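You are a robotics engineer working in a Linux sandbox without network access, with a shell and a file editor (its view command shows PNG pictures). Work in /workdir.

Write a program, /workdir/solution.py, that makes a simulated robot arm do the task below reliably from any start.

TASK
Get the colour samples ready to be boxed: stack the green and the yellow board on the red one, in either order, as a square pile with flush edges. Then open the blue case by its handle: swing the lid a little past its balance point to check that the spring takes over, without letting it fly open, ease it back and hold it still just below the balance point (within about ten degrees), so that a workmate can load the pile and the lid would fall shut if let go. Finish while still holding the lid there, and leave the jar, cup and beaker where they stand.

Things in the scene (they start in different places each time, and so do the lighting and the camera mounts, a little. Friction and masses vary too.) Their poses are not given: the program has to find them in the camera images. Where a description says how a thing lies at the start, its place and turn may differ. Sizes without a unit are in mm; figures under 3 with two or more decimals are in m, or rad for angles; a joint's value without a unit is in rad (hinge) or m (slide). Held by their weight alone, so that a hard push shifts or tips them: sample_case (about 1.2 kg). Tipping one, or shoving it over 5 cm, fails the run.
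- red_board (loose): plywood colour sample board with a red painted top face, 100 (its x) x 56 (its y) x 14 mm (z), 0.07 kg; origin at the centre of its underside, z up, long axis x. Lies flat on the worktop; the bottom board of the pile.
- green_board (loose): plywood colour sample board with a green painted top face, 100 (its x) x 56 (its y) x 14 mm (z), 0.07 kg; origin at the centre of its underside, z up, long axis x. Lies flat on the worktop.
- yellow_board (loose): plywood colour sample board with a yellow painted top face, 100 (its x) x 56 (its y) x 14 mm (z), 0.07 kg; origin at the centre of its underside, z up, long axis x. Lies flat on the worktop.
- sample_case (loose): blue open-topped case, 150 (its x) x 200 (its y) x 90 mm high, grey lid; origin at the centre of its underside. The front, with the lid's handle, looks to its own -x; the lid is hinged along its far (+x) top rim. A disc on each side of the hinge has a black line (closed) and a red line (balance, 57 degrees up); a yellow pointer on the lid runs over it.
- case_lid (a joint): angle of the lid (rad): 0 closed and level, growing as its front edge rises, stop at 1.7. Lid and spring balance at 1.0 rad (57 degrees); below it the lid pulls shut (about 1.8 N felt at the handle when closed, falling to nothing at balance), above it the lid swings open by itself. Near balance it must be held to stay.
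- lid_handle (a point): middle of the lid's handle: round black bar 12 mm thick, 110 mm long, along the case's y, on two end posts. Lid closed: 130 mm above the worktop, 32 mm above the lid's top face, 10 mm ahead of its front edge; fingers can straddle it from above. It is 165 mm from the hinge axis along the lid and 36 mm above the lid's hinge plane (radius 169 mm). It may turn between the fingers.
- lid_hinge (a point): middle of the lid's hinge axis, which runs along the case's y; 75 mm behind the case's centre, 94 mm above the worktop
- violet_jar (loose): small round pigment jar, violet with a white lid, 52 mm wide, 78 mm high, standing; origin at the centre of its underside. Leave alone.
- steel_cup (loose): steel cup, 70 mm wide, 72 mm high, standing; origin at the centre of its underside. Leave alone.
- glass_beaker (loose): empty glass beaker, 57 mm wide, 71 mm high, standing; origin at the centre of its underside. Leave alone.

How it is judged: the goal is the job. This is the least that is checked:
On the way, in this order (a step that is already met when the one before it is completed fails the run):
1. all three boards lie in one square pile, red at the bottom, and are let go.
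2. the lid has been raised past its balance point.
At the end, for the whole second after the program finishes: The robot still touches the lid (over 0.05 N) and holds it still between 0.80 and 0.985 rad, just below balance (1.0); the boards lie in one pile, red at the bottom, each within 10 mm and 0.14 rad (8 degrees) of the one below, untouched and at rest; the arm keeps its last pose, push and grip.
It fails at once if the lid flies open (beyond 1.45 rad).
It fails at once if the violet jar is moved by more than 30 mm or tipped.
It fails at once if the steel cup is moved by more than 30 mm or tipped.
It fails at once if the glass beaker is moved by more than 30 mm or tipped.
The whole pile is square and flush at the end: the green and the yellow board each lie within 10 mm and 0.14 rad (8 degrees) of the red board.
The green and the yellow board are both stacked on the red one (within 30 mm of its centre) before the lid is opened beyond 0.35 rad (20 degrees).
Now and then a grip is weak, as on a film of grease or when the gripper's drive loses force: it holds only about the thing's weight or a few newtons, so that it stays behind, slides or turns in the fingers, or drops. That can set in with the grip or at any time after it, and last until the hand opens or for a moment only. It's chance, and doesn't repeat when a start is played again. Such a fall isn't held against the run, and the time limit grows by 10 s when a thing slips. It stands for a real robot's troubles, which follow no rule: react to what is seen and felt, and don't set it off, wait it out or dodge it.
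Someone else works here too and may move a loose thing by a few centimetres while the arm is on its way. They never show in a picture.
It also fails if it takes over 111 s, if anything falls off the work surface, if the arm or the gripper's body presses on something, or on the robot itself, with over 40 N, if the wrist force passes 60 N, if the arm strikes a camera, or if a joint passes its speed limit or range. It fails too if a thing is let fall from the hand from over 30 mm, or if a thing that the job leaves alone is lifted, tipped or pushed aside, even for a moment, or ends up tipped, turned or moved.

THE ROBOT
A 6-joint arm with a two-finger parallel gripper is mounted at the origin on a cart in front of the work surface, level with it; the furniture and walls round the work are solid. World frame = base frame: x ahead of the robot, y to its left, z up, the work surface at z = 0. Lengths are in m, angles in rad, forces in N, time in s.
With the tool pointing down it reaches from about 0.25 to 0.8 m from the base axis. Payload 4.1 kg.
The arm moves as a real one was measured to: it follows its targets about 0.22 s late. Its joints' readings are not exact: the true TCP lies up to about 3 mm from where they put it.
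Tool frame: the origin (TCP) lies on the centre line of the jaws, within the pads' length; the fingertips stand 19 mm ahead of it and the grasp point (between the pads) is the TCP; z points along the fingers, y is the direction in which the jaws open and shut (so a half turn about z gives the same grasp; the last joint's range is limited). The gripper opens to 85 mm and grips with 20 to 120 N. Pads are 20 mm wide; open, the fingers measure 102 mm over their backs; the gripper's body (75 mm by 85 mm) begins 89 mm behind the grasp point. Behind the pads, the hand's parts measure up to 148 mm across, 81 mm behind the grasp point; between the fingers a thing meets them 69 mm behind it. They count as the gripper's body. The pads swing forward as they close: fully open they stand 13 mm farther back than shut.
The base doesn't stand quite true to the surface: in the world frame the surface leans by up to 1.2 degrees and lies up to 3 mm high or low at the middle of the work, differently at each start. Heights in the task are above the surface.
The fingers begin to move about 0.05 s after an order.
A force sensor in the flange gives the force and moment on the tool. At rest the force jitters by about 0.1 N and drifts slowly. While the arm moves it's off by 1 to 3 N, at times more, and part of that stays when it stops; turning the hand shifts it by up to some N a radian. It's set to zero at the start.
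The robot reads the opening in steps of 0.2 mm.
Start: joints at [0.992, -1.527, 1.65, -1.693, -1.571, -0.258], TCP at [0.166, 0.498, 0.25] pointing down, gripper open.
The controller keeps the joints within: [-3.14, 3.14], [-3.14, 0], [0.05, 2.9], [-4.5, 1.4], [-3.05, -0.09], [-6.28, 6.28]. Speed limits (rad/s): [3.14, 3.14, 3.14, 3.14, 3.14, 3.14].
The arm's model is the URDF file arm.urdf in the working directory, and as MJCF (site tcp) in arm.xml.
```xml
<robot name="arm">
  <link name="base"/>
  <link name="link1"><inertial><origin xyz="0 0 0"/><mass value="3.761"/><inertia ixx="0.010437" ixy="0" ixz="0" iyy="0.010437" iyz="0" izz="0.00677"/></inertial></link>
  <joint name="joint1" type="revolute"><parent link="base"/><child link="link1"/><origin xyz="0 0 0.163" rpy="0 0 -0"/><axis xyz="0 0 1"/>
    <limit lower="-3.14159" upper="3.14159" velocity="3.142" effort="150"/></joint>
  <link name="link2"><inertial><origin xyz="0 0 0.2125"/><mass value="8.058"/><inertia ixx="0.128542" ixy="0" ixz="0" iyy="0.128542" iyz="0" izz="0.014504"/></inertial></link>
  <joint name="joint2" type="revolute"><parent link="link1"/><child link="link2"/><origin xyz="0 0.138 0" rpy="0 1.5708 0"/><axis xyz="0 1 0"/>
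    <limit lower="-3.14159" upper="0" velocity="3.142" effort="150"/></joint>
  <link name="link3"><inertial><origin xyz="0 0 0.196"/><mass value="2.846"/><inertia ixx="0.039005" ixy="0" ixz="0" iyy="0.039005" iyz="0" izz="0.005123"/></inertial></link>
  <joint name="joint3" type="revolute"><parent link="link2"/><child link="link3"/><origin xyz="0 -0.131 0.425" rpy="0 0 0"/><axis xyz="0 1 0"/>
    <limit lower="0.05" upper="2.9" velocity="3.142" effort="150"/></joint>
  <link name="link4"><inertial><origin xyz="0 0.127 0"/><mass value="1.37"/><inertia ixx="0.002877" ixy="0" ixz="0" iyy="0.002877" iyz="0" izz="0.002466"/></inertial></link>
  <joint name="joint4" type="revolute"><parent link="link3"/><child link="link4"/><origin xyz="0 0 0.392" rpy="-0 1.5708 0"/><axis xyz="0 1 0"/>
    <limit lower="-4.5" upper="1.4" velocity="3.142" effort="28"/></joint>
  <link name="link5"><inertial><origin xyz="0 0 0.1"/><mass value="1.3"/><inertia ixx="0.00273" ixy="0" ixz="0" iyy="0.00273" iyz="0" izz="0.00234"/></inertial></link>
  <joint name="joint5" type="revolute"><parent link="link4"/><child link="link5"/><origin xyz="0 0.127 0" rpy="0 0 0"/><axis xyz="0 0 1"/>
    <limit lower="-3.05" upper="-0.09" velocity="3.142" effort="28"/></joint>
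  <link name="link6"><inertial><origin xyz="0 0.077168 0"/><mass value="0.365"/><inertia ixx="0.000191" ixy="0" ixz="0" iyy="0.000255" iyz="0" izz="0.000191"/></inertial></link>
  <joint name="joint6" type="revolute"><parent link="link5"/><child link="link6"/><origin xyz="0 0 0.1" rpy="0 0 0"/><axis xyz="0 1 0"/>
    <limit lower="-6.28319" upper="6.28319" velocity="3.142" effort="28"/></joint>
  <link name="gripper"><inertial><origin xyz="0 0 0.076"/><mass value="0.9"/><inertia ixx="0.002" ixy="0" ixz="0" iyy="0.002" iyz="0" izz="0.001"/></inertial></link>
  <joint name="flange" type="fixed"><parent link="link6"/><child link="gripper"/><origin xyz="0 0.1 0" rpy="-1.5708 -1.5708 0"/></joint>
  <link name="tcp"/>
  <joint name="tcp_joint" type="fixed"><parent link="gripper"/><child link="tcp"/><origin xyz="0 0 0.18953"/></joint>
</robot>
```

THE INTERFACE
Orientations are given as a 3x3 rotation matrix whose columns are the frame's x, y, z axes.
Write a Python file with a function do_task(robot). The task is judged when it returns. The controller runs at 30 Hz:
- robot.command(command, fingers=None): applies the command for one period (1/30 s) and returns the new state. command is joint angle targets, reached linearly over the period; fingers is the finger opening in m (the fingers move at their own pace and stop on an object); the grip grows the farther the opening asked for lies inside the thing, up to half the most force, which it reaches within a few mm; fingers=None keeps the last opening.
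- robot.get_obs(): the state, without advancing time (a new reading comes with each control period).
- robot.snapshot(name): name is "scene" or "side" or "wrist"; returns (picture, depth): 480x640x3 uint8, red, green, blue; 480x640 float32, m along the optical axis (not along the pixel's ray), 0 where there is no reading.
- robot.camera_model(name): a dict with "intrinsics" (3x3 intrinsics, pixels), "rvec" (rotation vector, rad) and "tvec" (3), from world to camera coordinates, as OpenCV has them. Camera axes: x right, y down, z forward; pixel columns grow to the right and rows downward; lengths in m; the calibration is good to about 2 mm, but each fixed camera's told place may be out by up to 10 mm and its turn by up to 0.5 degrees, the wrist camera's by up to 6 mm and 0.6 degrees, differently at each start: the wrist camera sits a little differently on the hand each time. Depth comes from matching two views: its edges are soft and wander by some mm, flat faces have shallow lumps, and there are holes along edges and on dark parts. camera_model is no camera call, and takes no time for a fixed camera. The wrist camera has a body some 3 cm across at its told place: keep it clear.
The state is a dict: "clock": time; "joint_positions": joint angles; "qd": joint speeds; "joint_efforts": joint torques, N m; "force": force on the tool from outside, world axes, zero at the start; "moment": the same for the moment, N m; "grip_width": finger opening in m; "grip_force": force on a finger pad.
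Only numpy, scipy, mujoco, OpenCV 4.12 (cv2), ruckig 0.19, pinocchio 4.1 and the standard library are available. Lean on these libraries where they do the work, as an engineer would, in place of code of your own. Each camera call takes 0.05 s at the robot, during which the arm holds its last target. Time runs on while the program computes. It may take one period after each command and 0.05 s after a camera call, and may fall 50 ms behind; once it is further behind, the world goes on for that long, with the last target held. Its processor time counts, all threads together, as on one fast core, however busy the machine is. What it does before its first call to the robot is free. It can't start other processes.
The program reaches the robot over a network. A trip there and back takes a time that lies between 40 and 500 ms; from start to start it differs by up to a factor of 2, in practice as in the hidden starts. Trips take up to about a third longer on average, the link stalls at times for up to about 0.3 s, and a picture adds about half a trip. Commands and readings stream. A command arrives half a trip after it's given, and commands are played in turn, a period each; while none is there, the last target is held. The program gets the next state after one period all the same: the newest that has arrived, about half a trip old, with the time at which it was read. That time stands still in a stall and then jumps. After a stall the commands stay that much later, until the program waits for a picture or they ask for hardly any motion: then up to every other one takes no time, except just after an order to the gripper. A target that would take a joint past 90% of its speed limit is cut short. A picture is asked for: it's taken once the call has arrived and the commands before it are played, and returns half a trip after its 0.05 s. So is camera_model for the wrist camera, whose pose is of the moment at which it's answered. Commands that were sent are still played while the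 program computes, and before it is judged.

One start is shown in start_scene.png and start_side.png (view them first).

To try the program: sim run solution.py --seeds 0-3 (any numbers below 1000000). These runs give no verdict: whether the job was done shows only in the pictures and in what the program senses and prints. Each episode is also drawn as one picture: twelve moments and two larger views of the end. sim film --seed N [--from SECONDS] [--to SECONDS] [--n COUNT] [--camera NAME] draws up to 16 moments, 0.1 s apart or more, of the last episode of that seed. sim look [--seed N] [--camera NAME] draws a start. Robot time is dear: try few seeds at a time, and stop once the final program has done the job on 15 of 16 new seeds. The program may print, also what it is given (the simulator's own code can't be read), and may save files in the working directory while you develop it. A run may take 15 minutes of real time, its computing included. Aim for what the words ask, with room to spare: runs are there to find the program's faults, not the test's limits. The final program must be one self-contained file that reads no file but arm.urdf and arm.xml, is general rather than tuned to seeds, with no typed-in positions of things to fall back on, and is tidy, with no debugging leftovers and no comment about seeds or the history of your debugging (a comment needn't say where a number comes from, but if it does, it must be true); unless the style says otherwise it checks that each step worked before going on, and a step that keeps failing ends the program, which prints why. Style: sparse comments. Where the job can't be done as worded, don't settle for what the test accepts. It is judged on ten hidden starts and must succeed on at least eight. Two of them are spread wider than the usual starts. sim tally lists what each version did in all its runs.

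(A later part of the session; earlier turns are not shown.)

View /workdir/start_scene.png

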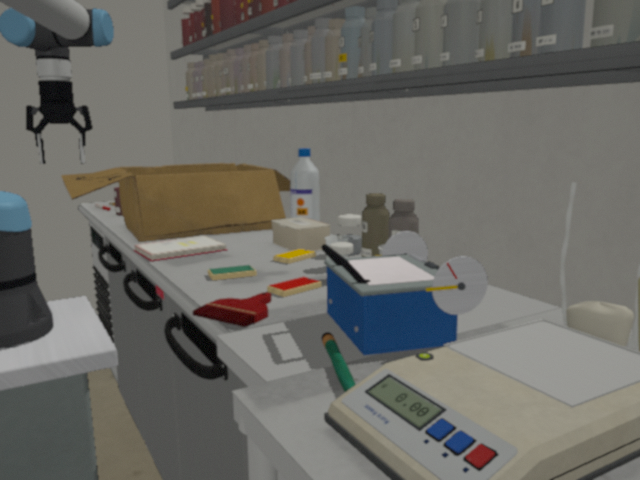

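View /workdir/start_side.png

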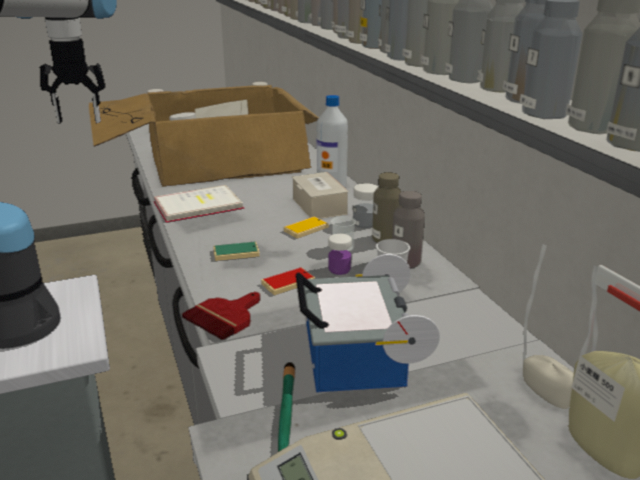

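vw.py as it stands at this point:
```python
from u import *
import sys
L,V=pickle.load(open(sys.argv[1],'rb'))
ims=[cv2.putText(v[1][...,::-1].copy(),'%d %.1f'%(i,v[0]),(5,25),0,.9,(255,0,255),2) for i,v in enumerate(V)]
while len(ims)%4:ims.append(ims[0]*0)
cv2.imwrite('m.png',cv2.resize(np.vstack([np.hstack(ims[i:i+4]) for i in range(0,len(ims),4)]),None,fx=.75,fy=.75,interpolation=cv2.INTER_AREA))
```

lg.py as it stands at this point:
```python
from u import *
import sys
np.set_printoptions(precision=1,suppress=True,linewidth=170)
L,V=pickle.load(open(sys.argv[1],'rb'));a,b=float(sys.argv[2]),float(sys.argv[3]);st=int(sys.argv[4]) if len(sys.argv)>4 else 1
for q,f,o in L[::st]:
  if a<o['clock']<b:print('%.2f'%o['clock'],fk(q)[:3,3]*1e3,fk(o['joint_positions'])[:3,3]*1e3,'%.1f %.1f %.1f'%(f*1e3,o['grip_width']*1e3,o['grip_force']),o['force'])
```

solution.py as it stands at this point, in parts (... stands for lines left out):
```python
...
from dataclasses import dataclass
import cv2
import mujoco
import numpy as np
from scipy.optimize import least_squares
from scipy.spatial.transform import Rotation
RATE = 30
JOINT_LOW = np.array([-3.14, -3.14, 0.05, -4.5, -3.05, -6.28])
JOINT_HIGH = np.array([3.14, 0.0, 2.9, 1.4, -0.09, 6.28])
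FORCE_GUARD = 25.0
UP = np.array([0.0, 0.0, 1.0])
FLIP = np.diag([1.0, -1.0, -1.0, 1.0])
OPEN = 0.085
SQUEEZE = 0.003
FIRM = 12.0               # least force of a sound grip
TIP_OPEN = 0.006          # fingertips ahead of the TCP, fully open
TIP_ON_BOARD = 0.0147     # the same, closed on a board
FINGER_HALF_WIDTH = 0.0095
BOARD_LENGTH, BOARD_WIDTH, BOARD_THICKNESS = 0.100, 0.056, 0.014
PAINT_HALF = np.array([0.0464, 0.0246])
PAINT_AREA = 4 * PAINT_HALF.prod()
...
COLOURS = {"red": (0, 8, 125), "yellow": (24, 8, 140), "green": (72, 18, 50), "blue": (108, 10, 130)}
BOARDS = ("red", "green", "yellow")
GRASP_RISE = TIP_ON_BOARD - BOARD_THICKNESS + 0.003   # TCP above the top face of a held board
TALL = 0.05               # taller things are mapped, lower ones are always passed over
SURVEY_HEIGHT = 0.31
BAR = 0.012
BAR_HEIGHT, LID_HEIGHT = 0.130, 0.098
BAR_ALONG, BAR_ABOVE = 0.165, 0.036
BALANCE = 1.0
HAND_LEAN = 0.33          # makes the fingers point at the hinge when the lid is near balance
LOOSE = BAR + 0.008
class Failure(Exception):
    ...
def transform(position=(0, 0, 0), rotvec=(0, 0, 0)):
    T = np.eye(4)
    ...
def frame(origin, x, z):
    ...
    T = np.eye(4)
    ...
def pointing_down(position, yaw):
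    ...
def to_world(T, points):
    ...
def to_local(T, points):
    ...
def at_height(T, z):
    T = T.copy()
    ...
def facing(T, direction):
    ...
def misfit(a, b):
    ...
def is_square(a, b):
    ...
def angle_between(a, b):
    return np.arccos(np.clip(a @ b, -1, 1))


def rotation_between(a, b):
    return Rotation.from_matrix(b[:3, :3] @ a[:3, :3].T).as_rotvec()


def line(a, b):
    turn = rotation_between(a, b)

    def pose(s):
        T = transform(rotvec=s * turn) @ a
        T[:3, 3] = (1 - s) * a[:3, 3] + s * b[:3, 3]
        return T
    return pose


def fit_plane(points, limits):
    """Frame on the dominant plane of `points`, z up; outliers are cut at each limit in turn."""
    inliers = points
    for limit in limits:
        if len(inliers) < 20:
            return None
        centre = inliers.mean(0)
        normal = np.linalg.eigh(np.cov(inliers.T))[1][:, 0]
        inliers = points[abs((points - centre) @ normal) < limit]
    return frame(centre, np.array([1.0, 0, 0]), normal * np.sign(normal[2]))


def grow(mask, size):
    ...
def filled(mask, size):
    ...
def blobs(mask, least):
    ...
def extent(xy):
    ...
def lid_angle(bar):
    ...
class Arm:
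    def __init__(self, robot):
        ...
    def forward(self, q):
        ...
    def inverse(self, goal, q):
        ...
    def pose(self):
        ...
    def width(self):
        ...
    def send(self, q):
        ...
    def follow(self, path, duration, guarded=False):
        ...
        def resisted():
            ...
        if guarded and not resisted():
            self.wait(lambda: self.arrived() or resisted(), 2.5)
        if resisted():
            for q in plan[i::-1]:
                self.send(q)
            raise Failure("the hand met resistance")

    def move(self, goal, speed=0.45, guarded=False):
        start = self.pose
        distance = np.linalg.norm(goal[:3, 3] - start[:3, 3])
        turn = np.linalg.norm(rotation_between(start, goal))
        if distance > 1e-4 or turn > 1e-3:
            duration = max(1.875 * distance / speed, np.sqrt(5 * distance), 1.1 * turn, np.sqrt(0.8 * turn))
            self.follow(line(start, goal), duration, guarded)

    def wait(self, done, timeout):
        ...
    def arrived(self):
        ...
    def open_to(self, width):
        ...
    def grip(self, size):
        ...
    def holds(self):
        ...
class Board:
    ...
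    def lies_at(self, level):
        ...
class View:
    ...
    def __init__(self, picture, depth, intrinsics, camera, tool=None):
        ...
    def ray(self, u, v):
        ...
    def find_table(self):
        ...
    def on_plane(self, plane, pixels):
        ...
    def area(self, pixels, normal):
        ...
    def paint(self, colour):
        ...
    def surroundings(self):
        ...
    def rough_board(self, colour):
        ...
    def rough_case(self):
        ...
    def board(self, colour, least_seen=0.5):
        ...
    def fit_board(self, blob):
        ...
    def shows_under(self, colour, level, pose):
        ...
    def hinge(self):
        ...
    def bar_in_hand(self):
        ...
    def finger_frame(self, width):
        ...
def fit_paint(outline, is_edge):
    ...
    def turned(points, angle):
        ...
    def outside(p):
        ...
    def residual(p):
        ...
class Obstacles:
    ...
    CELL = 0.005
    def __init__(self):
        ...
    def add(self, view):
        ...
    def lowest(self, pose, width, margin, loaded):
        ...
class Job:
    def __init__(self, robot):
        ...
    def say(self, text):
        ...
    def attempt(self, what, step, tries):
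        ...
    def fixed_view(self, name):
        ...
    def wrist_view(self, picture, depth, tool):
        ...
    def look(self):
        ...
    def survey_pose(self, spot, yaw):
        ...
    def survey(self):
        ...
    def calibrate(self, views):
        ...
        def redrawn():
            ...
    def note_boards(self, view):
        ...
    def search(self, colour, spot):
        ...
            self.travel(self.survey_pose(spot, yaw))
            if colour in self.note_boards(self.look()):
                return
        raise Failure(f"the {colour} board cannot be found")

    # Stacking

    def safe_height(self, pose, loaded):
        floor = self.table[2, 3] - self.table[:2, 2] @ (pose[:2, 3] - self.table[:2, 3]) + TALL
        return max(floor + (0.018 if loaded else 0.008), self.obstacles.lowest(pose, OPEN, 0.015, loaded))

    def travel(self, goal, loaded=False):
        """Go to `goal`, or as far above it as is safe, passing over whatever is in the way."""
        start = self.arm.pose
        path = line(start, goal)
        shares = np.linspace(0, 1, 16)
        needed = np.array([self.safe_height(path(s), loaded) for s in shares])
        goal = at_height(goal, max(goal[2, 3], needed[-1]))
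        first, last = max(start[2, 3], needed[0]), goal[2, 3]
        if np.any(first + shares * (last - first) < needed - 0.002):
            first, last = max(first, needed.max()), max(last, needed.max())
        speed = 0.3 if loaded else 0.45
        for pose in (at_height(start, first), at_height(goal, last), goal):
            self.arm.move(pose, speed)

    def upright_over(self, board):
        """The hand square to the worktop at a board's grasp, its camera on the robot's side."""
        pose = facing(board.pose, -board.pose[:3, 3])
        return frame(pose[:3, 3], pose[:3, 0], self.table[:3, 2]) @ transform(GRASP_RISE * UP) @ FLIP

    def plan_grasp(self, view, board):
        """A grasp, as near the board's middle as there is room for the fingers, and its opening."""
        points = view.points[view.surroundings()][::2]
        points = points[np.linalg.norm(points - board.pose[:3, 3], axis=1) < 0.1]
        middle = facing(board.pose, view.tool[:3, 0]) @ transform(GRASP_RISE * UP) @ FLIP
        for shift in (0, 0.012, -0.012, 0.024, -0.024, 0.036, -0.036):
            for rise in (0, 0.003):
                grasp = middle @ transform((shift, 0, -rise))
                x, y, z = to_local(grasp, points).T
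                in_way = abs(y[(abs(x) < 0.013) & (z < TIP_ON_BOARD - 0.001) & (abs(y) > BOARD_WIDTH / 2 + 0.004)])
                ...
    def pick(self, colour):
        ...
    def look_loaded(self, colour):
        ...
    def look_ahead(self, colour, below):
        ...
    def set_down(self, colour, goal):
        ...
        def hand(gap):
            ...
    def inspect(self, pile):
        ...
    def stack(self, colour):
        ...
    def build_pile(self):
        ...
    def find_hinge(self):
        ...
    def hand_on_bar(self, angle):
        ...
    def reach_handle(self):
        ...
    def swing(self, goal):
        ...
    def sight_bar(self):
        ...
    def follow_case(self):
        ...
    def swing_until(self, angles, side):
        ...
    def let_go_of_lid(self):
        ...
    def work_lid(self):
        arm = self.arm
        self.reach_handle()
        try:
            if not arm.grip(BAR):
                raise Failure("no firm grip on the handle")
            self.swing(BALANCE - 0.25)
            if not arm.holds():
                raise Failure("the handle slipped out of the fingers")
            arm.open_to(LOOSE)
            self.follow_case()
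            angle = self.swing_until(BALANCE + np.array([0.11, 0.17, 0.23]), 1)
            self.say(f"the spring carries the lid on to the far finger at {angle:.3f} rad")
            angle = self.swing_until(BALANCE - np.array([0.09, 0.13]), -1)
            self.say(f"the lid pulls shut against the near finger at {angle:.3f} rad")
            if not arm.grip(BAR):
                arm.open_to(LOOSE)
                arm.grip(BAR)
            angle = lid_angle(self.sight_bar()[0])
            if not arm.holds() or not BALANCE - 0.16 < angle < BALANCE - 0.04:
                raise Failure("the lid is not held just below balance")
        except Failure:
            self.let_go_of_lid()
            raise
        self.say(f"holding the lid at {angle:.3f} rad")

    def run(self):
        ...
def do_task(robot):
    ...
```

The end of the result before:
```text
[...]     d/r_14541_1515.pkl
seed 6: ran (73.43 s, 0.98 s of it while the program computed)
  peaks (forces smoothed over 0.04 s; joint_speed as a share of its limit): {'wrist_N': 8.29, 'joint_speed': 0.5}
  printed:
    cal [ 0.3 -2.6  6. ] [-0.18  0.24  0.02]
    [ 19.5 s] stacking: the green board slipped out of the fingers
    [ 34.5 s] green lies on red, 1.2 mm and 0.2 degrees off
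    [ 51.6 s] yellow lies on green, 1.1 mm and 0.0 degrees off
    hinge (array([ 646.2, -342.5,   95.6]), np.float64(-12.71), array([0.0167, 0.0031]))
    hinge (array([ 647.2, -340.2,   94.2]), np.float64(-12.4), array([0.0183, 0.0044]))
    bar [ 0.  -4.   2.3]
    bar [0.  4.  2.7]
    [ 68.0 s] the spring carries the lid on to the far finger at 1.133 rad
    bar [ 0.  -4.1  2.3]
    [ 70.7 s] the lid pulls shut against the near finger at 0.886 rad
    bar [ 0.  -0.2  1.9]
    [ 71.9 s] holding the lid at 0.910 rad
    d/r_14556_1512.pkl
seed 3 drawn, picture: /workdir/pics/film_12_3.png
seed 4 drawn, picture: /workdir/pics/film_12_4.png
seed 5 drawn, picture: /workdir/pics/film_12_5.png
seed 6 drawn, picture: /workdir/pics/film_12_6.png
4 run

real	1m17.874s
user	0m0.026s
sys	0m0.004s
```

```bash
cd /workdir; cat > t5.py <<'E'
from solution import *
import pickle,sys
ims=[]
for fn in sys.argv[1:]:
  L,V=pickle.load(open(fn,'rb'))
  vs=[View(*v[1:]) for v in V[-6:]]
  H=vs[1].hinge()
  a=np.zeros((700,700,3),np.uint8)
  for v,c in((vs[1],(0,255,0)),(vs[3],(0,255,255)),(vs[-1],(0,0,255))):
    P=to_local(H,v.points[v.valid]);P=P[(P[:,1]>0.015)&(P[:,1]<.04)]
    x=(550+P[:,0]*2500).astype(int);y=(450-P[:,2]*2500).astype(int);k=(x>=0)&(x<700)&(y>=0)&(y<700);a[y[k],x[k]]=c
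  ang=[]
  for v in (vs[3],vs[-1]):
    P=to_local(H,v.points[v.valid]);r=np.hypot(P[:,0],P[:,2]);th=np.arctan2(P[:,2],-P[:,0])
    Q=P[(P[:,1]>-.06)&(P[:,1]<-.0)&(r>.04)&(r<.12)&(th>.8)&(th<1.3)] if 0 else P[(P[:,1]>.065)&(P[:,1]<.08)&(r>.05)&(r<.14)&(th>.8)&(th<1.3)]
    ang.append(np.median(np.arctan2(Q[:,2],-Q[:,0])-np.arcsin(.004/np.hypot(Q[:,0],Q[:,2]))).round(3))
  print(fn,ang)
  ims.append(a)
cv2.imwrite('m1.png',np.hstack(ims))
E
python t5.py d/r_14533_1513.pkl d/r_14554_1514.pkl d/r_14541_1515.pkl d/r_14556_1512.pkl; python vw.py d/r_14556_1512.pkl;python lg.py d/r_14556_1512.pkl 11 17 4;  python lg.py d/r_14554_1514.pkl 11 17 4
```

View /workdir/m1.png

View /workdir/m.png

```text
d/r_14533_1513.pkl [np.float64(1.149), np.float64(0.927)]
d/r_14554_1514.pkl [np.float64(1.149), np.float64(0.928)]
d/r_14541_1515.pkl [np.float64(1.149), np.float64(0.929)]
d/r_14556_1512.pkl [np.float64(1.149), np.float64(0.928)]
11.04 [576.8 171.4  22.9] [577.2 171.3  52.3] 76.0 75.9 0.0 [-5.5 -3.9  1.3]
11.13 [576.8 171.4  22.3] [577.2 171.4  49.9] 76.0 75.9 0.0 [-5.1 -4.3  1. ]
11.32 [576.8 171.4  22.3] [577.1 171.4  40.5] 76.0 75.9 0.0 [-5.4 -3.7  0.3]
11.46 [576.8 171.4  22.3] [577.  171.4  31.7] 76.0 75.9 0.0 [-5.2 -3.3  1.1]
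11.56 [576.8 171.4  22.3] [576.9 171.4  27. ] 76.0 75.9 0.0 [-5.  -3.8  0.5]
11.72 [576.8 171.4  22.3] [576.8 171.4  23.5] 76.0 75.9 0.0 [-4.5 -3.7  0.8]
11.84 [576.8 171.4  22.3] [576.8 171.4  22.8] 53.0 75.9 0.0 [-4.7 -3.9  0.5]
11.99 [576.8 171.4  22.3] [576.8 171.4  22.4] 53.0 75.9 0.0 [-5.2 -4.   0.5]
12.04 [576.8 171.4  22.3] [576.8 171.4  22.4] 53.0 75.9 0.0 [-5.2 -3.6  0.8]
12.22 [576.8 171.4  22.3] [576.8 171.4  22.3] 53.0 67.6 0.0 [-5.1 -3.8  0.4]
12.39 [576.8 171.4  22.3] [577.1 171.4  22.8] 53.0 53.7 35.1 [-6.5 -4.4  7.3]
12.49 [576.8 171.4  22.3] [577.1 171.4  22.8] 53.0 53.7 35.1 [-6.3 -4.6  7.3]
12.64 [576.8 171.4  27.2] [576.9 171.4  22.5] 53.0 55.7 4.1 [-4.7 -4.8  0.9]
12.77 [576.8 171.4  49.6] [576.8 171.4  22.4] 53.0 56.0 1.6 [-5.2 -4.7  0.7]
12.93 [576.8 171.4  82.8] [576.8 171.4  22.4] 53.0 56.0 1.6 [-5.3 -4.7  0.3]
13.03 [576.8 171.4 109.3] [576.7 171.3  23.3] 53.0 56.0 1.6 [-5.2 -4.6 -1.2]
13.18 [576.8 171.4 117.9] [576.7 171.3  33.8] 53.0 55.5 0.9 [-4.7 -3.6 -1.4]
13.32 [576.9 170.7 118. ] [577.1 171.4  56.4] 53.0 53.0 0.0 [-4.6 -5.  -1.9]
13.39 [578.1 164.2 118. ] [577.4 171.4  72.1] 53.0 53.0 0.0 [-4.9 -4.  -0.4]
13.59 [581.2 147.6 118. ] [577.5 171.4 105.3] 53.0 53.0 0.0 [-4.9 -2.7  0.9]
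13.72 [586.1 120.5 118. ] [577.2 171.2 113.5] 53.0 53.0 0.0 [-4.7 -4.2 -0.3]
13.85 [592.5  85.5 118. ] [577.1 170.3 116.6] 53.0 53.0 0.0 [-4.8 -3.6  0.2]
13.98 [599.6  46.7 118. ] [578.  165.2 117.6] 53.0 53.0 0.0 [-5.4 -2.  -0.3]
14.12 [606.5   9.2 118. ] [580.5 152.  117.9] 53.0 53.0 0.0 [-5.6 -2.7  1.6]
14.22 [612.3 -22.3 118. ] [583.6 136.  118. ] 53.0 53.0 0.0 [-5.5 -2.1  1.5]
14.38 [616.3 -44.3 118. ] [590.9  98.7 118. ] 53.0 53.0 0.0 [-6.8 -3.4  0.6]
14.51 [618.4 -55.5 118. ] [597.2  65.2 118. ] 53.0 53.0 0.0 [-5.3 -2.   0.5]
14.59 [618.9 -58.3 118. ] [601.5  42.2 118. ] 53.0 53.0 0.0 [-4.3 -2.   0.7]
14.59 [618.9 -58.4 115.4] [601.5  42.2 118. ] 53.0 53.0 0.0 [-4.3 -2.   0.7]
14.90 [618.9 -58.4  98. ] [614.1 -28.7 118. ] 53.0 53.0 0.0 [-5.7 -2.4  0.2]
15.06 [618.9 -58.4  77.9] [616.6 -44.9 118. ] 53.0 53.0 0.0 [-4.8 -2.5  0.4]
15.18 [618.9 -58.4  72.3] [617.7 -51.4 118. ] 53.0 53.0 0.0 [-4.7 -1.7  0.2]
15.32 [618.9 -58.4  72.3] [618.5 -56.  117.8] 53.0 53.0 0.0 [-4.7 -1.8  0.3]
15.42 [618.9 -58.4  72.3] [618.8 -57.3 115.7] 53.0 53.0 0.0 [-4.3 -1.   1.2]
15.51 [618.9 -58.4  72.3] [619.1 -57.9 109.1] 53.0 53.0 0.0 [-4.6 -2.1  1.5]
15.72 [618.9 -58.4  72.3] [619.  -58.3  84.3] 53.0 53.0 0.0 [-4.4 -0.7 -0.2]
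15.85 [618.9 -58.4  72.3] [618.9 -58.4  76.7] 53.0 53.0 0.0 [-3.9 -2.1 -0.3]
15.97 [618.9 -58.4  72.3] [618.9 -58.4  73.8] 53.0 53.0 0.0 [-4.7 -1.8  0.3]
16.63 [618.9 -58.4  73.2] [618.9 -58.4  72.3] 53.0 53.0 0.0 [-5.  -1.9  0.6]
16.76 [618.9 -58.4  87. ] [618.9 -58.4  72.3] 53.0 53.0 0.0 [-4.9 -2.2  0.9]
16.88 [618.9 -58.4 106.5] [618.9 -58.4  72.3] 53.0 53.0 0.0 [-5.  -2.3  0.5]
11.13 [623.9 153.1  47. ] [623.1 152.4  59.5] 76.0 75.9 0.0 [4.6 0.5 0.7]
11.24 [623.8 153.   38.4] [623.3 152.5  58.1] 76.0 75.9 0.0 [4.  0.3 0.7]
11.39 [623.7 152.9  28.5] [623.6 152.9  53.6] 76.0 75.9 0.0 [4.4 0.8 0.1]
11.52 [623.6 152.8  22.2] [623.8 153.   51.4] 76.0 75.9 0.0 [5.2 0.6 0. ]
11.67 [623.6 152.8  20.8] [623.9 153.   47.2] 76.0 75.9 0.0 [ 5.8  0.8 -0.1]
11.81 [623.6 152.8  20.8] [623.8 153.   39.5] 76.0 75.9 0.0 [5.7 0.2 1. ]
11.91 [623.6 152.8  20.8] [623.8 152.9  33.2] 76.0 75.9 0.0 [ 4.6 -0.2  0.8]
12.05 [623.6 152.8  20.8] [623.6 152.9  25.8] 76.0 75.9 0.0 [ 5.2 -0.3  0.1]
12.17 [623.6 152.8  20.8] [623.6 152.8  22.8] 76.0 75.9 0.0 [5.5 0.5 0.4]
12.31 [623.6 152.8  20.8] [623.6 152.8  21.4] 53.0 75.9 0.0 [5.5 0.2 0. ]
12.38 [623.6 152.8  20.8] [623.6 152.8  21.1] 53.0 75.9 0.0 [5.5 0.4 0.9]
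12.61 [623.6 152.8  20.8] [623.6 152.8  20.9] 53.0 75.9 0.0 [5.4 0.7 0.2]
12.74 [623.6 152.8  20.8] [623.6 152.8  20.8] 53.0 70.1 0.0 [5.5 0.5 0. ]
12.87 [623.6 152.8  20.8] [623.8 152.9  21.3] 53.0 53.9 32.9 [ 3.8  0.8 10.2]
13.00 [623.6 152.8  20.8] [623.9 152.9  21.3] 53.0 53.7 35.4 [3.7 0.8 6. ]
13.12 [623.6 152.8  25.7] [623.9 152.9  21.2] 53.0 53.9 32.3 [5.3 0.6 0.3]
13.28 [623.6 152.8  47.9] [623.6 152.8  20.9] 53.0 55.7 2.5 [5.  0.9 0.6]
13.41 [623.6 152.8  80.8] [623.6 152.8  20.9] 53.0 55.7 2.5 [5.2 0.8 1. ]
13.53 [623.6 152.8 107.1] [623.5 152.8  21. ] 53.0 55.7 2.5 [4.9 0.8 0.1]
13.65 [623.6 152.8 115.7] [623.4 152.8  24.9] 53.0 55.7 2.2 [ 4.9  1.  -0.8]
13.78 [623.6 151.7 115.8] [623.5 152.8  37.6] 53.0 53.2 0.0 [ 4.3  0.  -1.2]
13.90 [623.6 141.  115.8] [623.9 152.8  58.3] 53.0 53.0 0.0 [ 5.5  0.9 -0.8]
14.00 [623.8 116.  115.8] [624.3 152.8  78.9] 53.0 53.0 0.0 [5.3 1.1 1.1]
14.21 [624.   80.1 115.8] [624.1 152.8 107.4] 53.0 53.0 0.0 [5.3 0.4 0.8]
14.33 [624.2  40.7 115.8] [623.8 151.7 112.9] 53.0 53.0 0.0 [ 4.6  0.5 -0.5]
14.47 [624.4   6.9 115.8] [623.7 144.6 114.9] 53.0 53.0 0.0 [ 4.9 -0.4  0.8]
14.60 [624.5 -14.5 115.8] [623.9 129.3 115.5] 53.0 53.0 0.0 [4.9 0.4 0.2]
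14.72 [624.6 -22.1 115.8] [624.3 106.6 115.7] 53.0 53.0 0.0 [ 5.3  1.8 -1.2]
14.82 [624.6 -22.4 114. ] [624.7  79.4 115.8] 53.0 53.0 0.0 [ 5.2 -0.5 -0.4]
14.92 [624.6 -22.4 112.3] [625.   54.7 115.8] 53.0 53.0 0.0 [ 6.6 -0.1 -0.6]
15.12 [624.6 -22.4 112.3] [625.1   7.9 115.8] 53.0 53.0 0.0 [ 5.3  0.4 -0.4]
15.25 [624.6 -22.4 112.3] [624.8 -10.4 115.8] 53.0 53.0 0.0 [ 5.6 -0.9 -0.1]
15.39 [624.6 -22.4 112.3] [624.7 -18.7 115.2] 53.0 53.0 0.0 [ 5.2 -0.4  0.8]
15.54 [624.6 -22.4 112.3] [624.6 -21.4 113.3] 53.0 53.0 0.0 [ 5.2 -0.4  0.1]
16.24 [624.5 -22.4 115.1] [624.6 -22.4 112.3] 53.0 53.0 0.0 [4.7 0.4 0.6]
16.40 [624.6 -22.4 132.3] [624.6 -22.4 112.3] 53.0 53.0 0.0 [5.  0.3 1. ]
16.53 [624.5 -22.4 149.5] [624.6 -22.4 112.3] 53.0 53.0 0.0 [4.8 0.1 0.5]
16.64 [624.6 -22.4 152.3] [624.5 -22.4 112.4] 85.0 53.0 0.0 [ 5.2 -0.3  0.3]
16.77 [624.4 -19.  158.4] [624.5 -22.4 114.9] 85.0 53.0 0.0 [ 4.9 -0.  -0.3]
16.88 [623.7  -6.9 180.2] [624.5 -22.4 120.9] 85.0 53.0 0.0 [ 4.3  0.5 -0.7]
16.98 [622.7  13.  216. ] [624.6 -22.4 130.4] 85.0 53.0 0.0 [ 4.6 -0.2  0.4]
```

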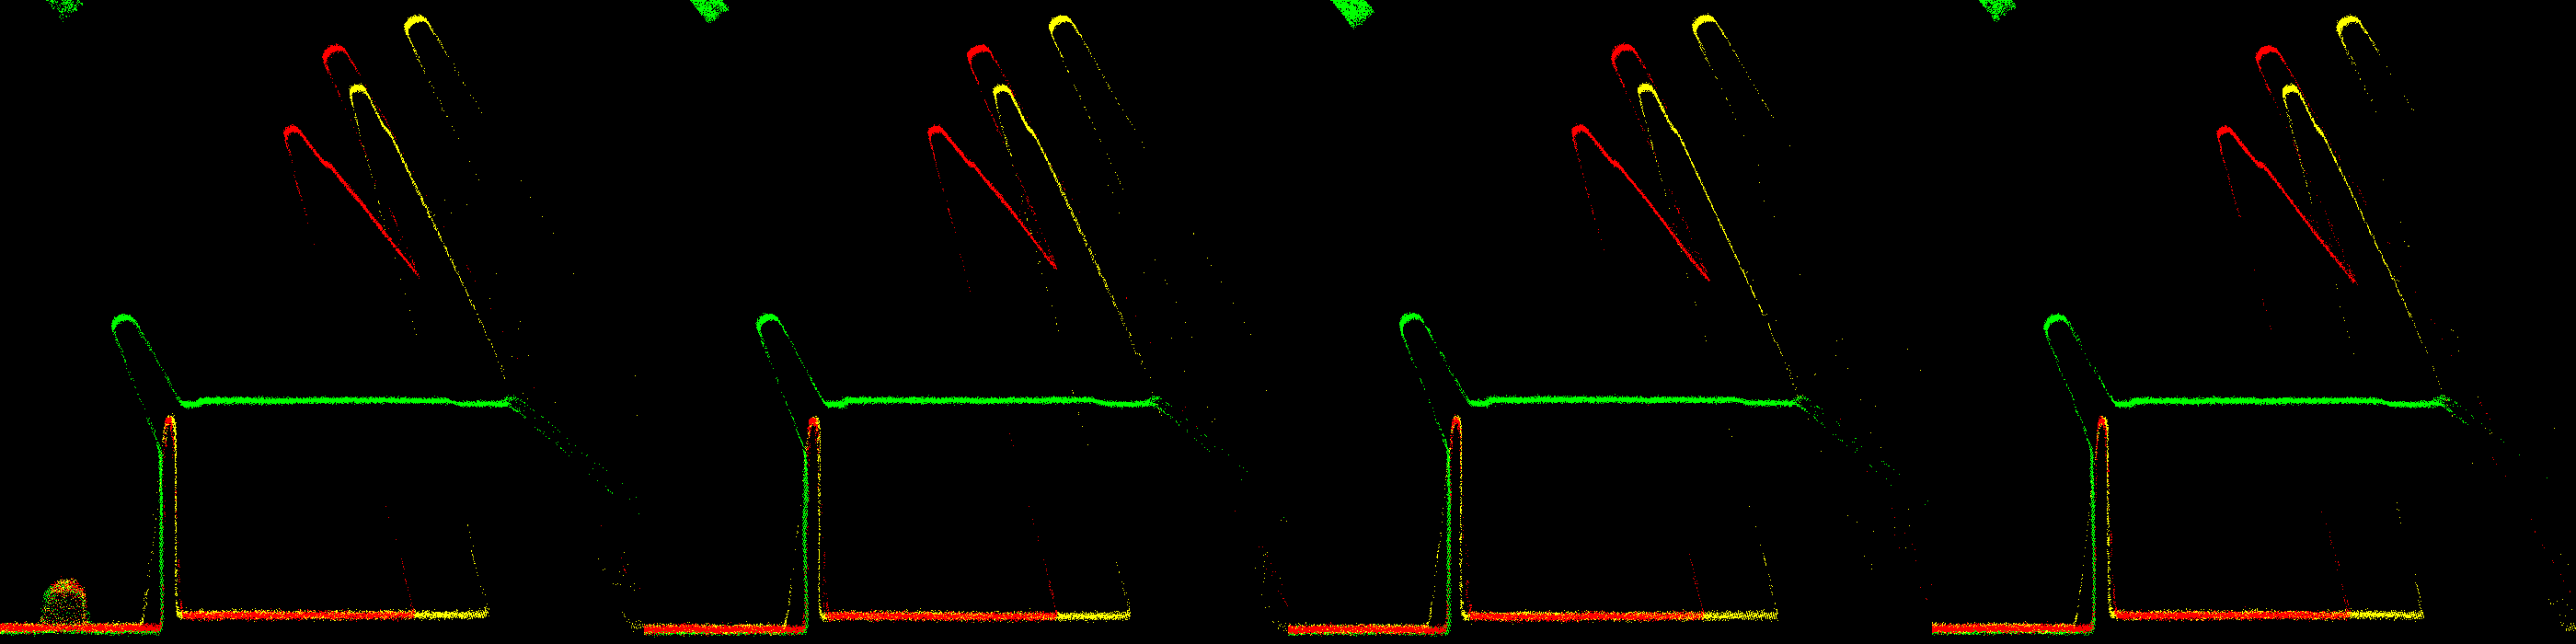

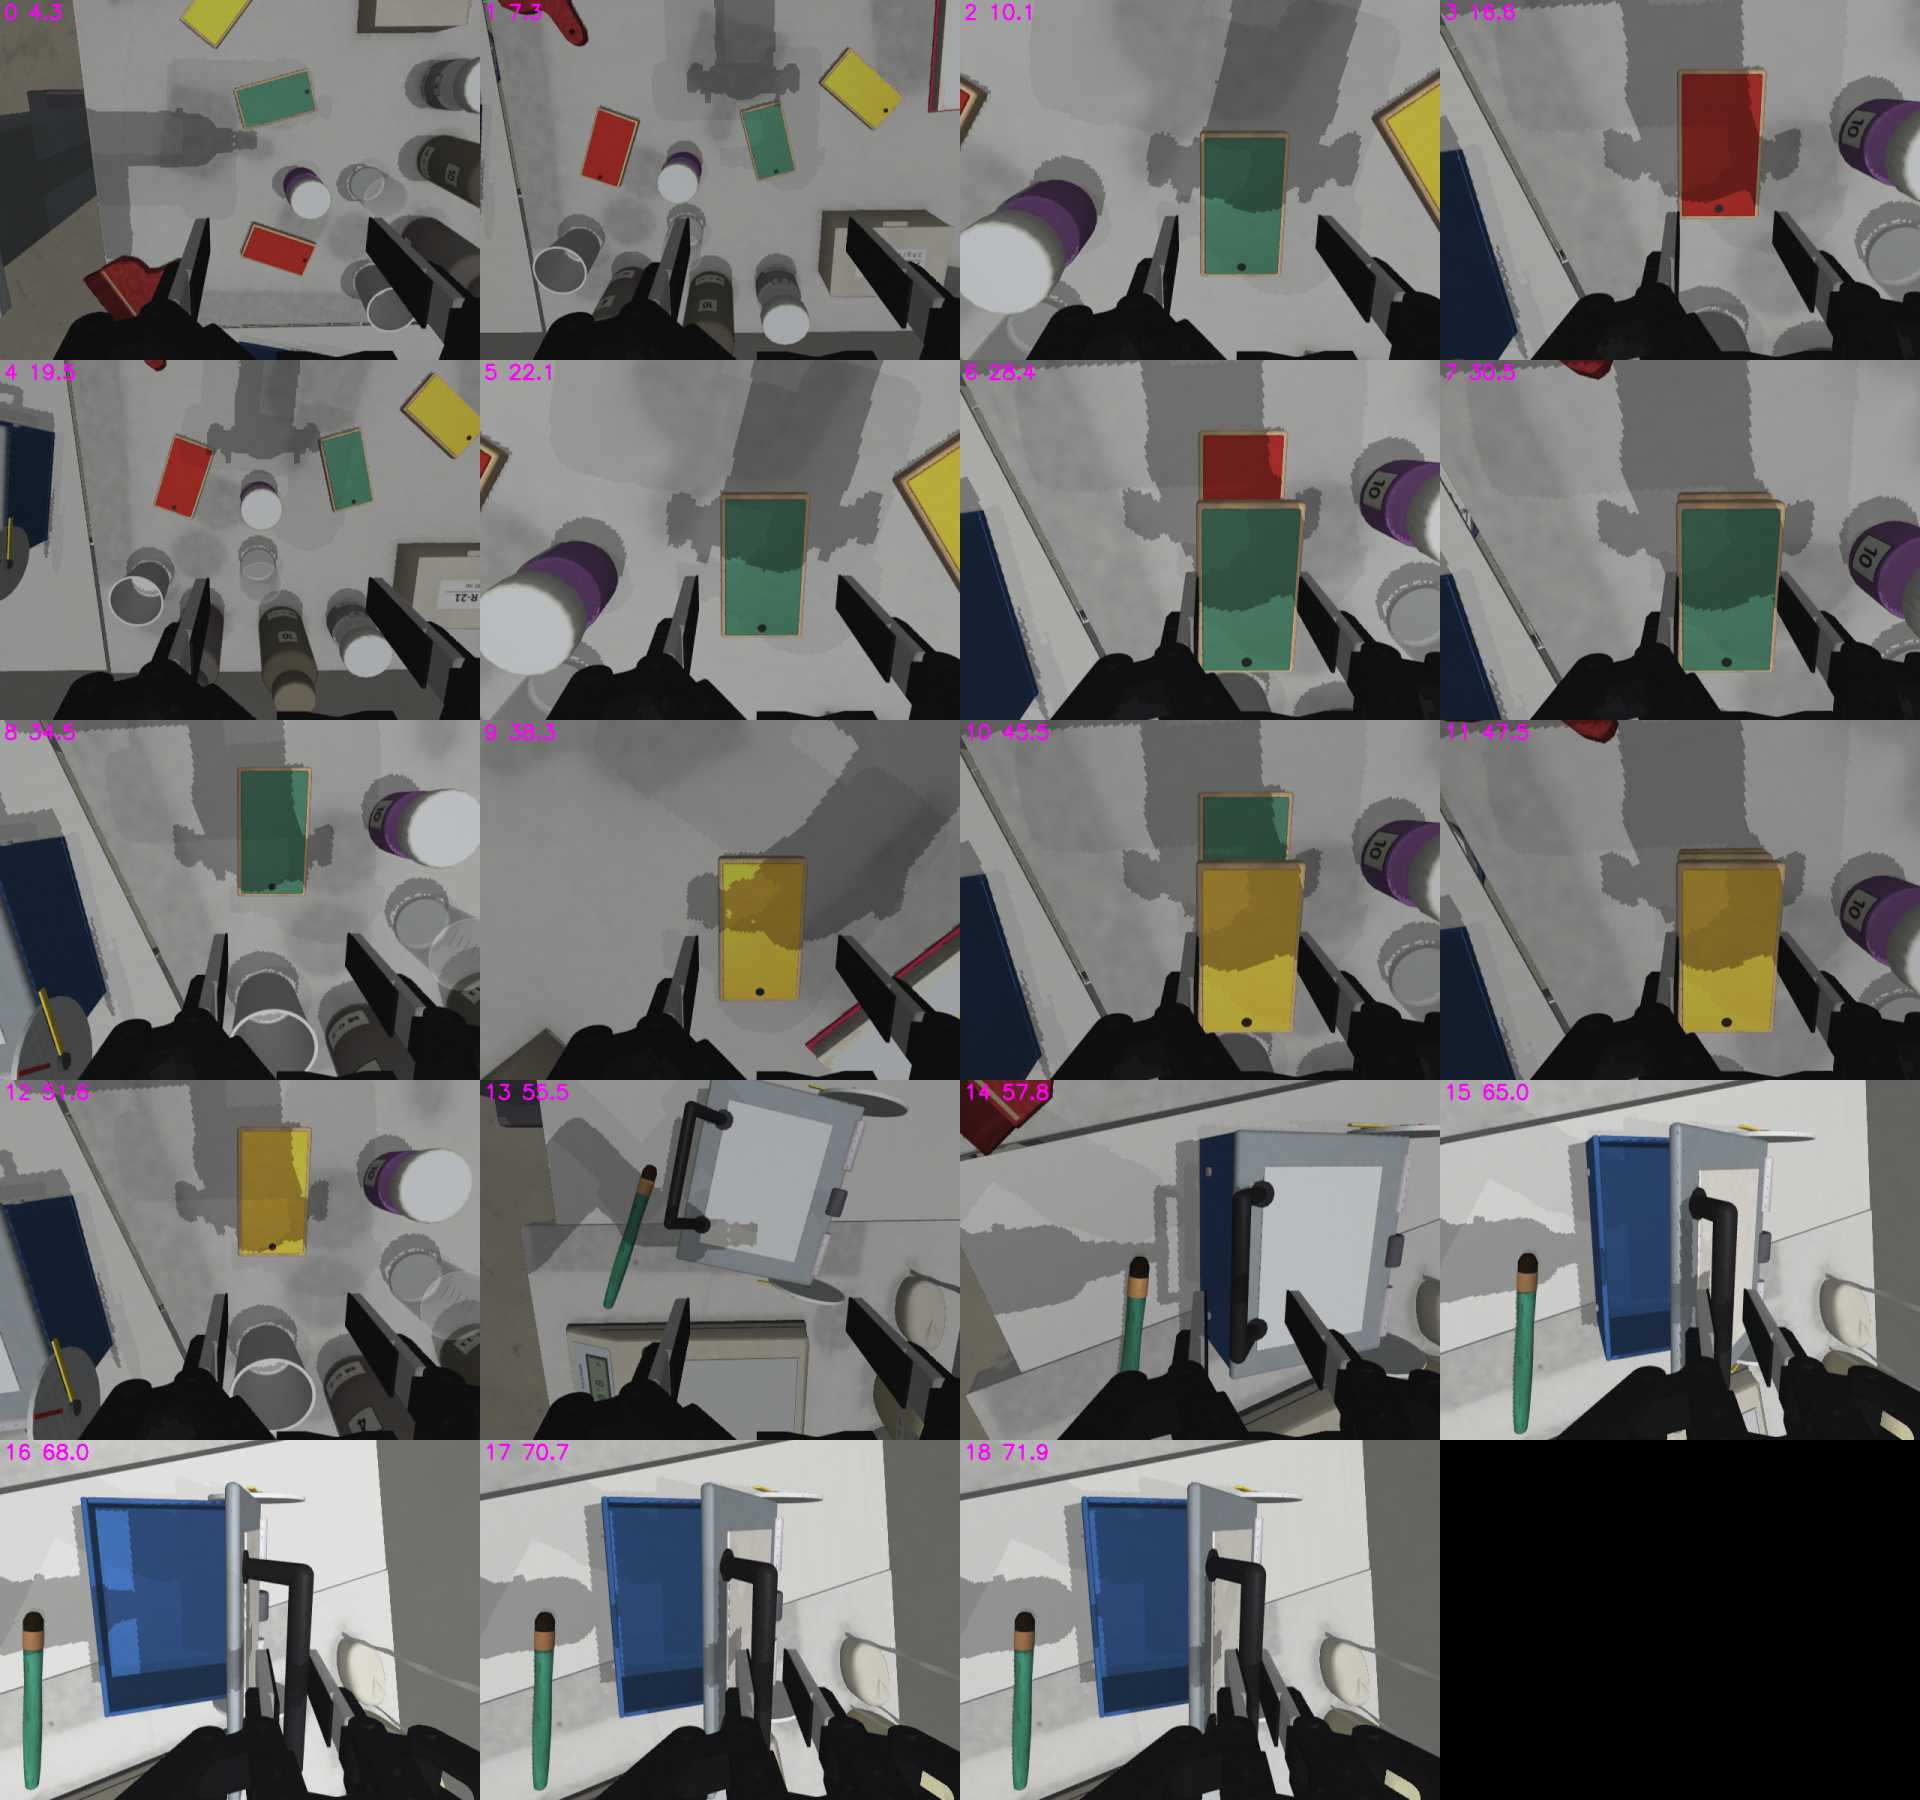

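```bash
cd /workdir; python - <<'E'
s=open('solution.py').read()
def rep(a,b,n=1):
    global s
    assert s.count(a)>=1,a
    s=s.replace(a,b)
def between(a,b,new):
    global s
    i=s.index(a);j=s.index(b,i);s=s[:i]+new+s[j:]
between("def line(a, b)","def fit_plane",'''def line(a, b, bow=0.0):
    """Path from pose a to pose b; `bow` bends its middle that far towards the robot."""
    turn = rotation_between(a, b)
    inward = -(a[:3, 3] + b[:3, 3]) * [1, 1, 0]
    inward /= np.linalg.norm(inward)

    def pose(s):
        T = transform(rotvec=s * turn) @ a
        T[:3, 3] = (1 - s) * a[:3, 3] + s * b[:3, 3] + bow * np.sin(np.pi * s) * inward
        return T
    return pose


''')
rep("def move(self, goal, speed=0.45, guarded=False):","def move(self, goal, speed=0.45, guarded=False, bow=0.0):")
rep("distance = np.linalg.norm(goal[:3, 3] - start[:3, 3])\n","distance = np.linalg.norm(goal[:3, 3] - start[:3, 3]) + 1.5 * bow\n")
rep("self.follow(line(start, goal), duration","self.follow(line(start, goal, bow), duration")
between("    def safe_height","    def upright_over",'''    def safe_height(self, pose, loaded):
        floor = self.table[2, 3] - self.table[:2, 2] @ (pose[:2, 3] - self.table[:2, 3]) + TALL
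        width, below = (BOARD_WIDTH, 0.018) if loaded else (OPEN, 0.008)
        return max(floor + below, self.obstacles.lowest(pose, width, 0.015, loaded))

    def travel(self, goal, loaded=False):
        """Go to `goal`, or as far above it as is safe. A load goes round tall things if it can, in case it drops."""
        start = self.arm.pose
        shares = np.linspace(0, 1, 20)
        routes = {}
        for bow in (0, 0.03, 0.06, 0.09, 0.12) if loaded else (0,):
            path = line(start, goal, bow)
            routes[bow] = np.array([self.safe_height(path(s), loaded) for s in shares])
            if routes[bow].max() < routes[bow][[0, -1]].max() + 0.005:
                break
        else:
            bow = 0
        needed = routes[bow]
        goal = at_height(goal, max(goal[2, 3], needed[-1]))
        first, last = max(start[2, 3], needed[0]), goal[2, 3]
        if np.any(first + shares * (last - first) < needed - 0.002):
            first, last = max(first, needed.max()), max(last, needed.max())
        speed = 0.3 if loaded else 0.45
        self.arm.move(at_height(start, first), speed)
        self.arm.move(at_height(goal, last), speed, bow=bow)
        self.arm.move(goal, speed)

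''')
rep("np.array([0.09, 0.13])","np.array([0.10, 0.13])")
open('solution.py','w').write(s)
E
mk(){ cat solution.py > $1; echo "HOOK='''$2'''" >> $1; cat tail.py >> $1; }
INJ='
import types
S={"n":0,"done":set()}
_cmd=Arm.send
def snd(self,q):
    J=S.get("job")
    if J:
        for k,c in COND.items():
            if k not in S["done"] and c(J,self.forward(q)): S["done"].add(k);S["n"]=12;print("inject",k,self.state["clock"])
    f=self.fingers
    if S["n"]>0: S["n"]-=1;self.fingers=f+0.015
    _cmd(self,q);self.fingers=f
Arm.send=snd
_run=Job.run
def run(self): S["job"]=self;_run(self)
Job.run=run
def near(J,T,d): return J.in_hand is not None and abs(to_local(J.boards[J.pile[-1]].pose,T[:3,3])[1])<d and T[2,3]>.06
'
mk fa.py "$INJ
COND={\"lean\":lambda J,T:len(J.pile)==1 and near(J,T,.022),\"bar\":lambda J,T:J.hinge is not None and J.arm.fingers<.01 and T[2,3]>.15}"
mk fb.py "$INJ
COND={\"pile\":lambda J,T:len(J.pile)==2 and near(J,T,.008)}"
mk fc.py '
_sd=Job.set_down
S={}
def sd(self,c,g):
    if not S: S[1]=1;g=g@transform((.007,.003,0),(0,0,.1))
    _sd(self,c,g)
Job.set_down=sd
_sq=is_square
def is_square(a,b):
    if len(S)==1: S[2]=1;S["a"]=a;return True
    return _sq(a,b)
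_ins=Job.inspect
def ins(self,p):
    if len(S)==1:
        self.travel(self.upright_over(self.boards[p[-1]]) @ transform((-0.055, 0, -0.1)))
        b=self.note_boards(self.look())[p[-1]]
        return Board(self.boards["red"].pose@transform(.014*UP),.028,0,1)
    r=_ins(self,p);print("inspect",p,r is not None);return r
Job.inspect=ins
'
sim run fa.py --seeds 6; sim run fb.py --seeds 7; sim run fc.py --seeds 8
```

```text
seed 6: ran (73.37 s, 0.73 s of it while the program computed)
  peaks (forces smoothed over 0.04 s; joint_speed as a share of its limit): {'wrist_N': 11.11, 'joint_speed': 0.49}
  printed:
    cal [ 0.3 -2.6  6. ] [-0.18  0.24  0.02]
    inject lean 14.575
    [ 19.9 s] stacking: the green board slipped out of the fingers
    [ 34.1 s] green lies on red, 1.2 mm and 0.2 degrees off
    [ 51.1 s] yellow lies on green, 1.1 mm and 0.0 degrees off
    hinge (array([ 646.2, -342.5,   95.6]), np.float64(-12.71), array([0.0167, 0.0032]))
    hinge (array([ 647.2, -340.3,   94.2]), np.float64(-12.43), array([0.0181, 0.0039]))
    inject bar 60.8083
    bar [ 0.  -4.3 11. ]
    [ 64.5 s] the case has slid 13 mm
    bar [0.  3.7 2.8]
    [ 68.0 s] the spring carries the lid on to the far finger at 1.131 rad
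    bar [ 0.  -4.2  2.4]
    [ 70.7 s] the lid pulls shut against the near finger at 0.875 rad
    bar [ 0.  -0.2  1.9]
    [ 71.9 s] holding the lid at 0.899 rad
    d/r_14694_1658.pkl
seed 6 drawn, picture: /workdir/pics/film_13_6.png
1 run
seed 7: ran (81.59 s, 1.29 s of it while the program computed)
  peaks (forces smoothed over 0.04 s; joint_speed as a share of its limit): {'wrist_N': 13.41, 'joint_speed': 0.5}
  printed:
    cal [0.4 0.6 3.4] [0.14 0.41 0.22]
    [ 21.1 s] yellow lies on red, 1.0 mm and 0.1 degrees off
    inject pile 27.8583
    [ 31.9 s] stacking: the green board slipped out of the fingers
    [ 46.6 s] stacking: the yellow board was not where it had been left
    [ 60.8 s] green lies on yellow, 0.9 mm and 0.0 degrees off
    hinge (array([ 644.2, -252.1,   92.9]), np.float64(-14.02), array([-0.0064, -0.0108]))
    hinge (array([ 645.1, -251.5,   92.1]), np.float64(-14.12), array([-0.006 , -0.0098]))
    bar [ 0.  -4.   2.2]
    bar [0.  3.9 2.8]
    [ 76.7 s] the spring carries the lid on to the far finger at 1.132 rad
    bar [ 0.  -4.   2.2]
    [ 79.0 s] the lid pulls shut against the near finger at 0.876 rad
    bar [ 0.  -0.1  1.8]
    [ 80.1 s] holding the lid at 0.900 rad
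    d/r_14778_1679.pkl
seed 7 drawn, picture: /workdir/pics/film_14_7.png
1 run
seed 8: ran (33.62 s, 0.94 s of it while the program computed)
  peaks (forces smoothed over 0.04 s; joint_speed as a share of its limit): {'wrist_N': 1.77, 'joint_speed': 0.51}
  printed:
    cal [1.8 0.9 3.3] [ 0.3   0.16 -0.37]
    [ 15.6 s] finding the boards: the yellow board cannot be found
    cal [-0.1  0.   0. ] [0.   0.   0.03]
    [ 32.2 s] finding the boards: the yellow board cannot be found
    [ 32.2 s] giving up: finding the boards failed 2 times
    d/r_14820_1702.pkl
seed 8 drawn, picture: /workdir/pics/film_15_8.png
1 run
```

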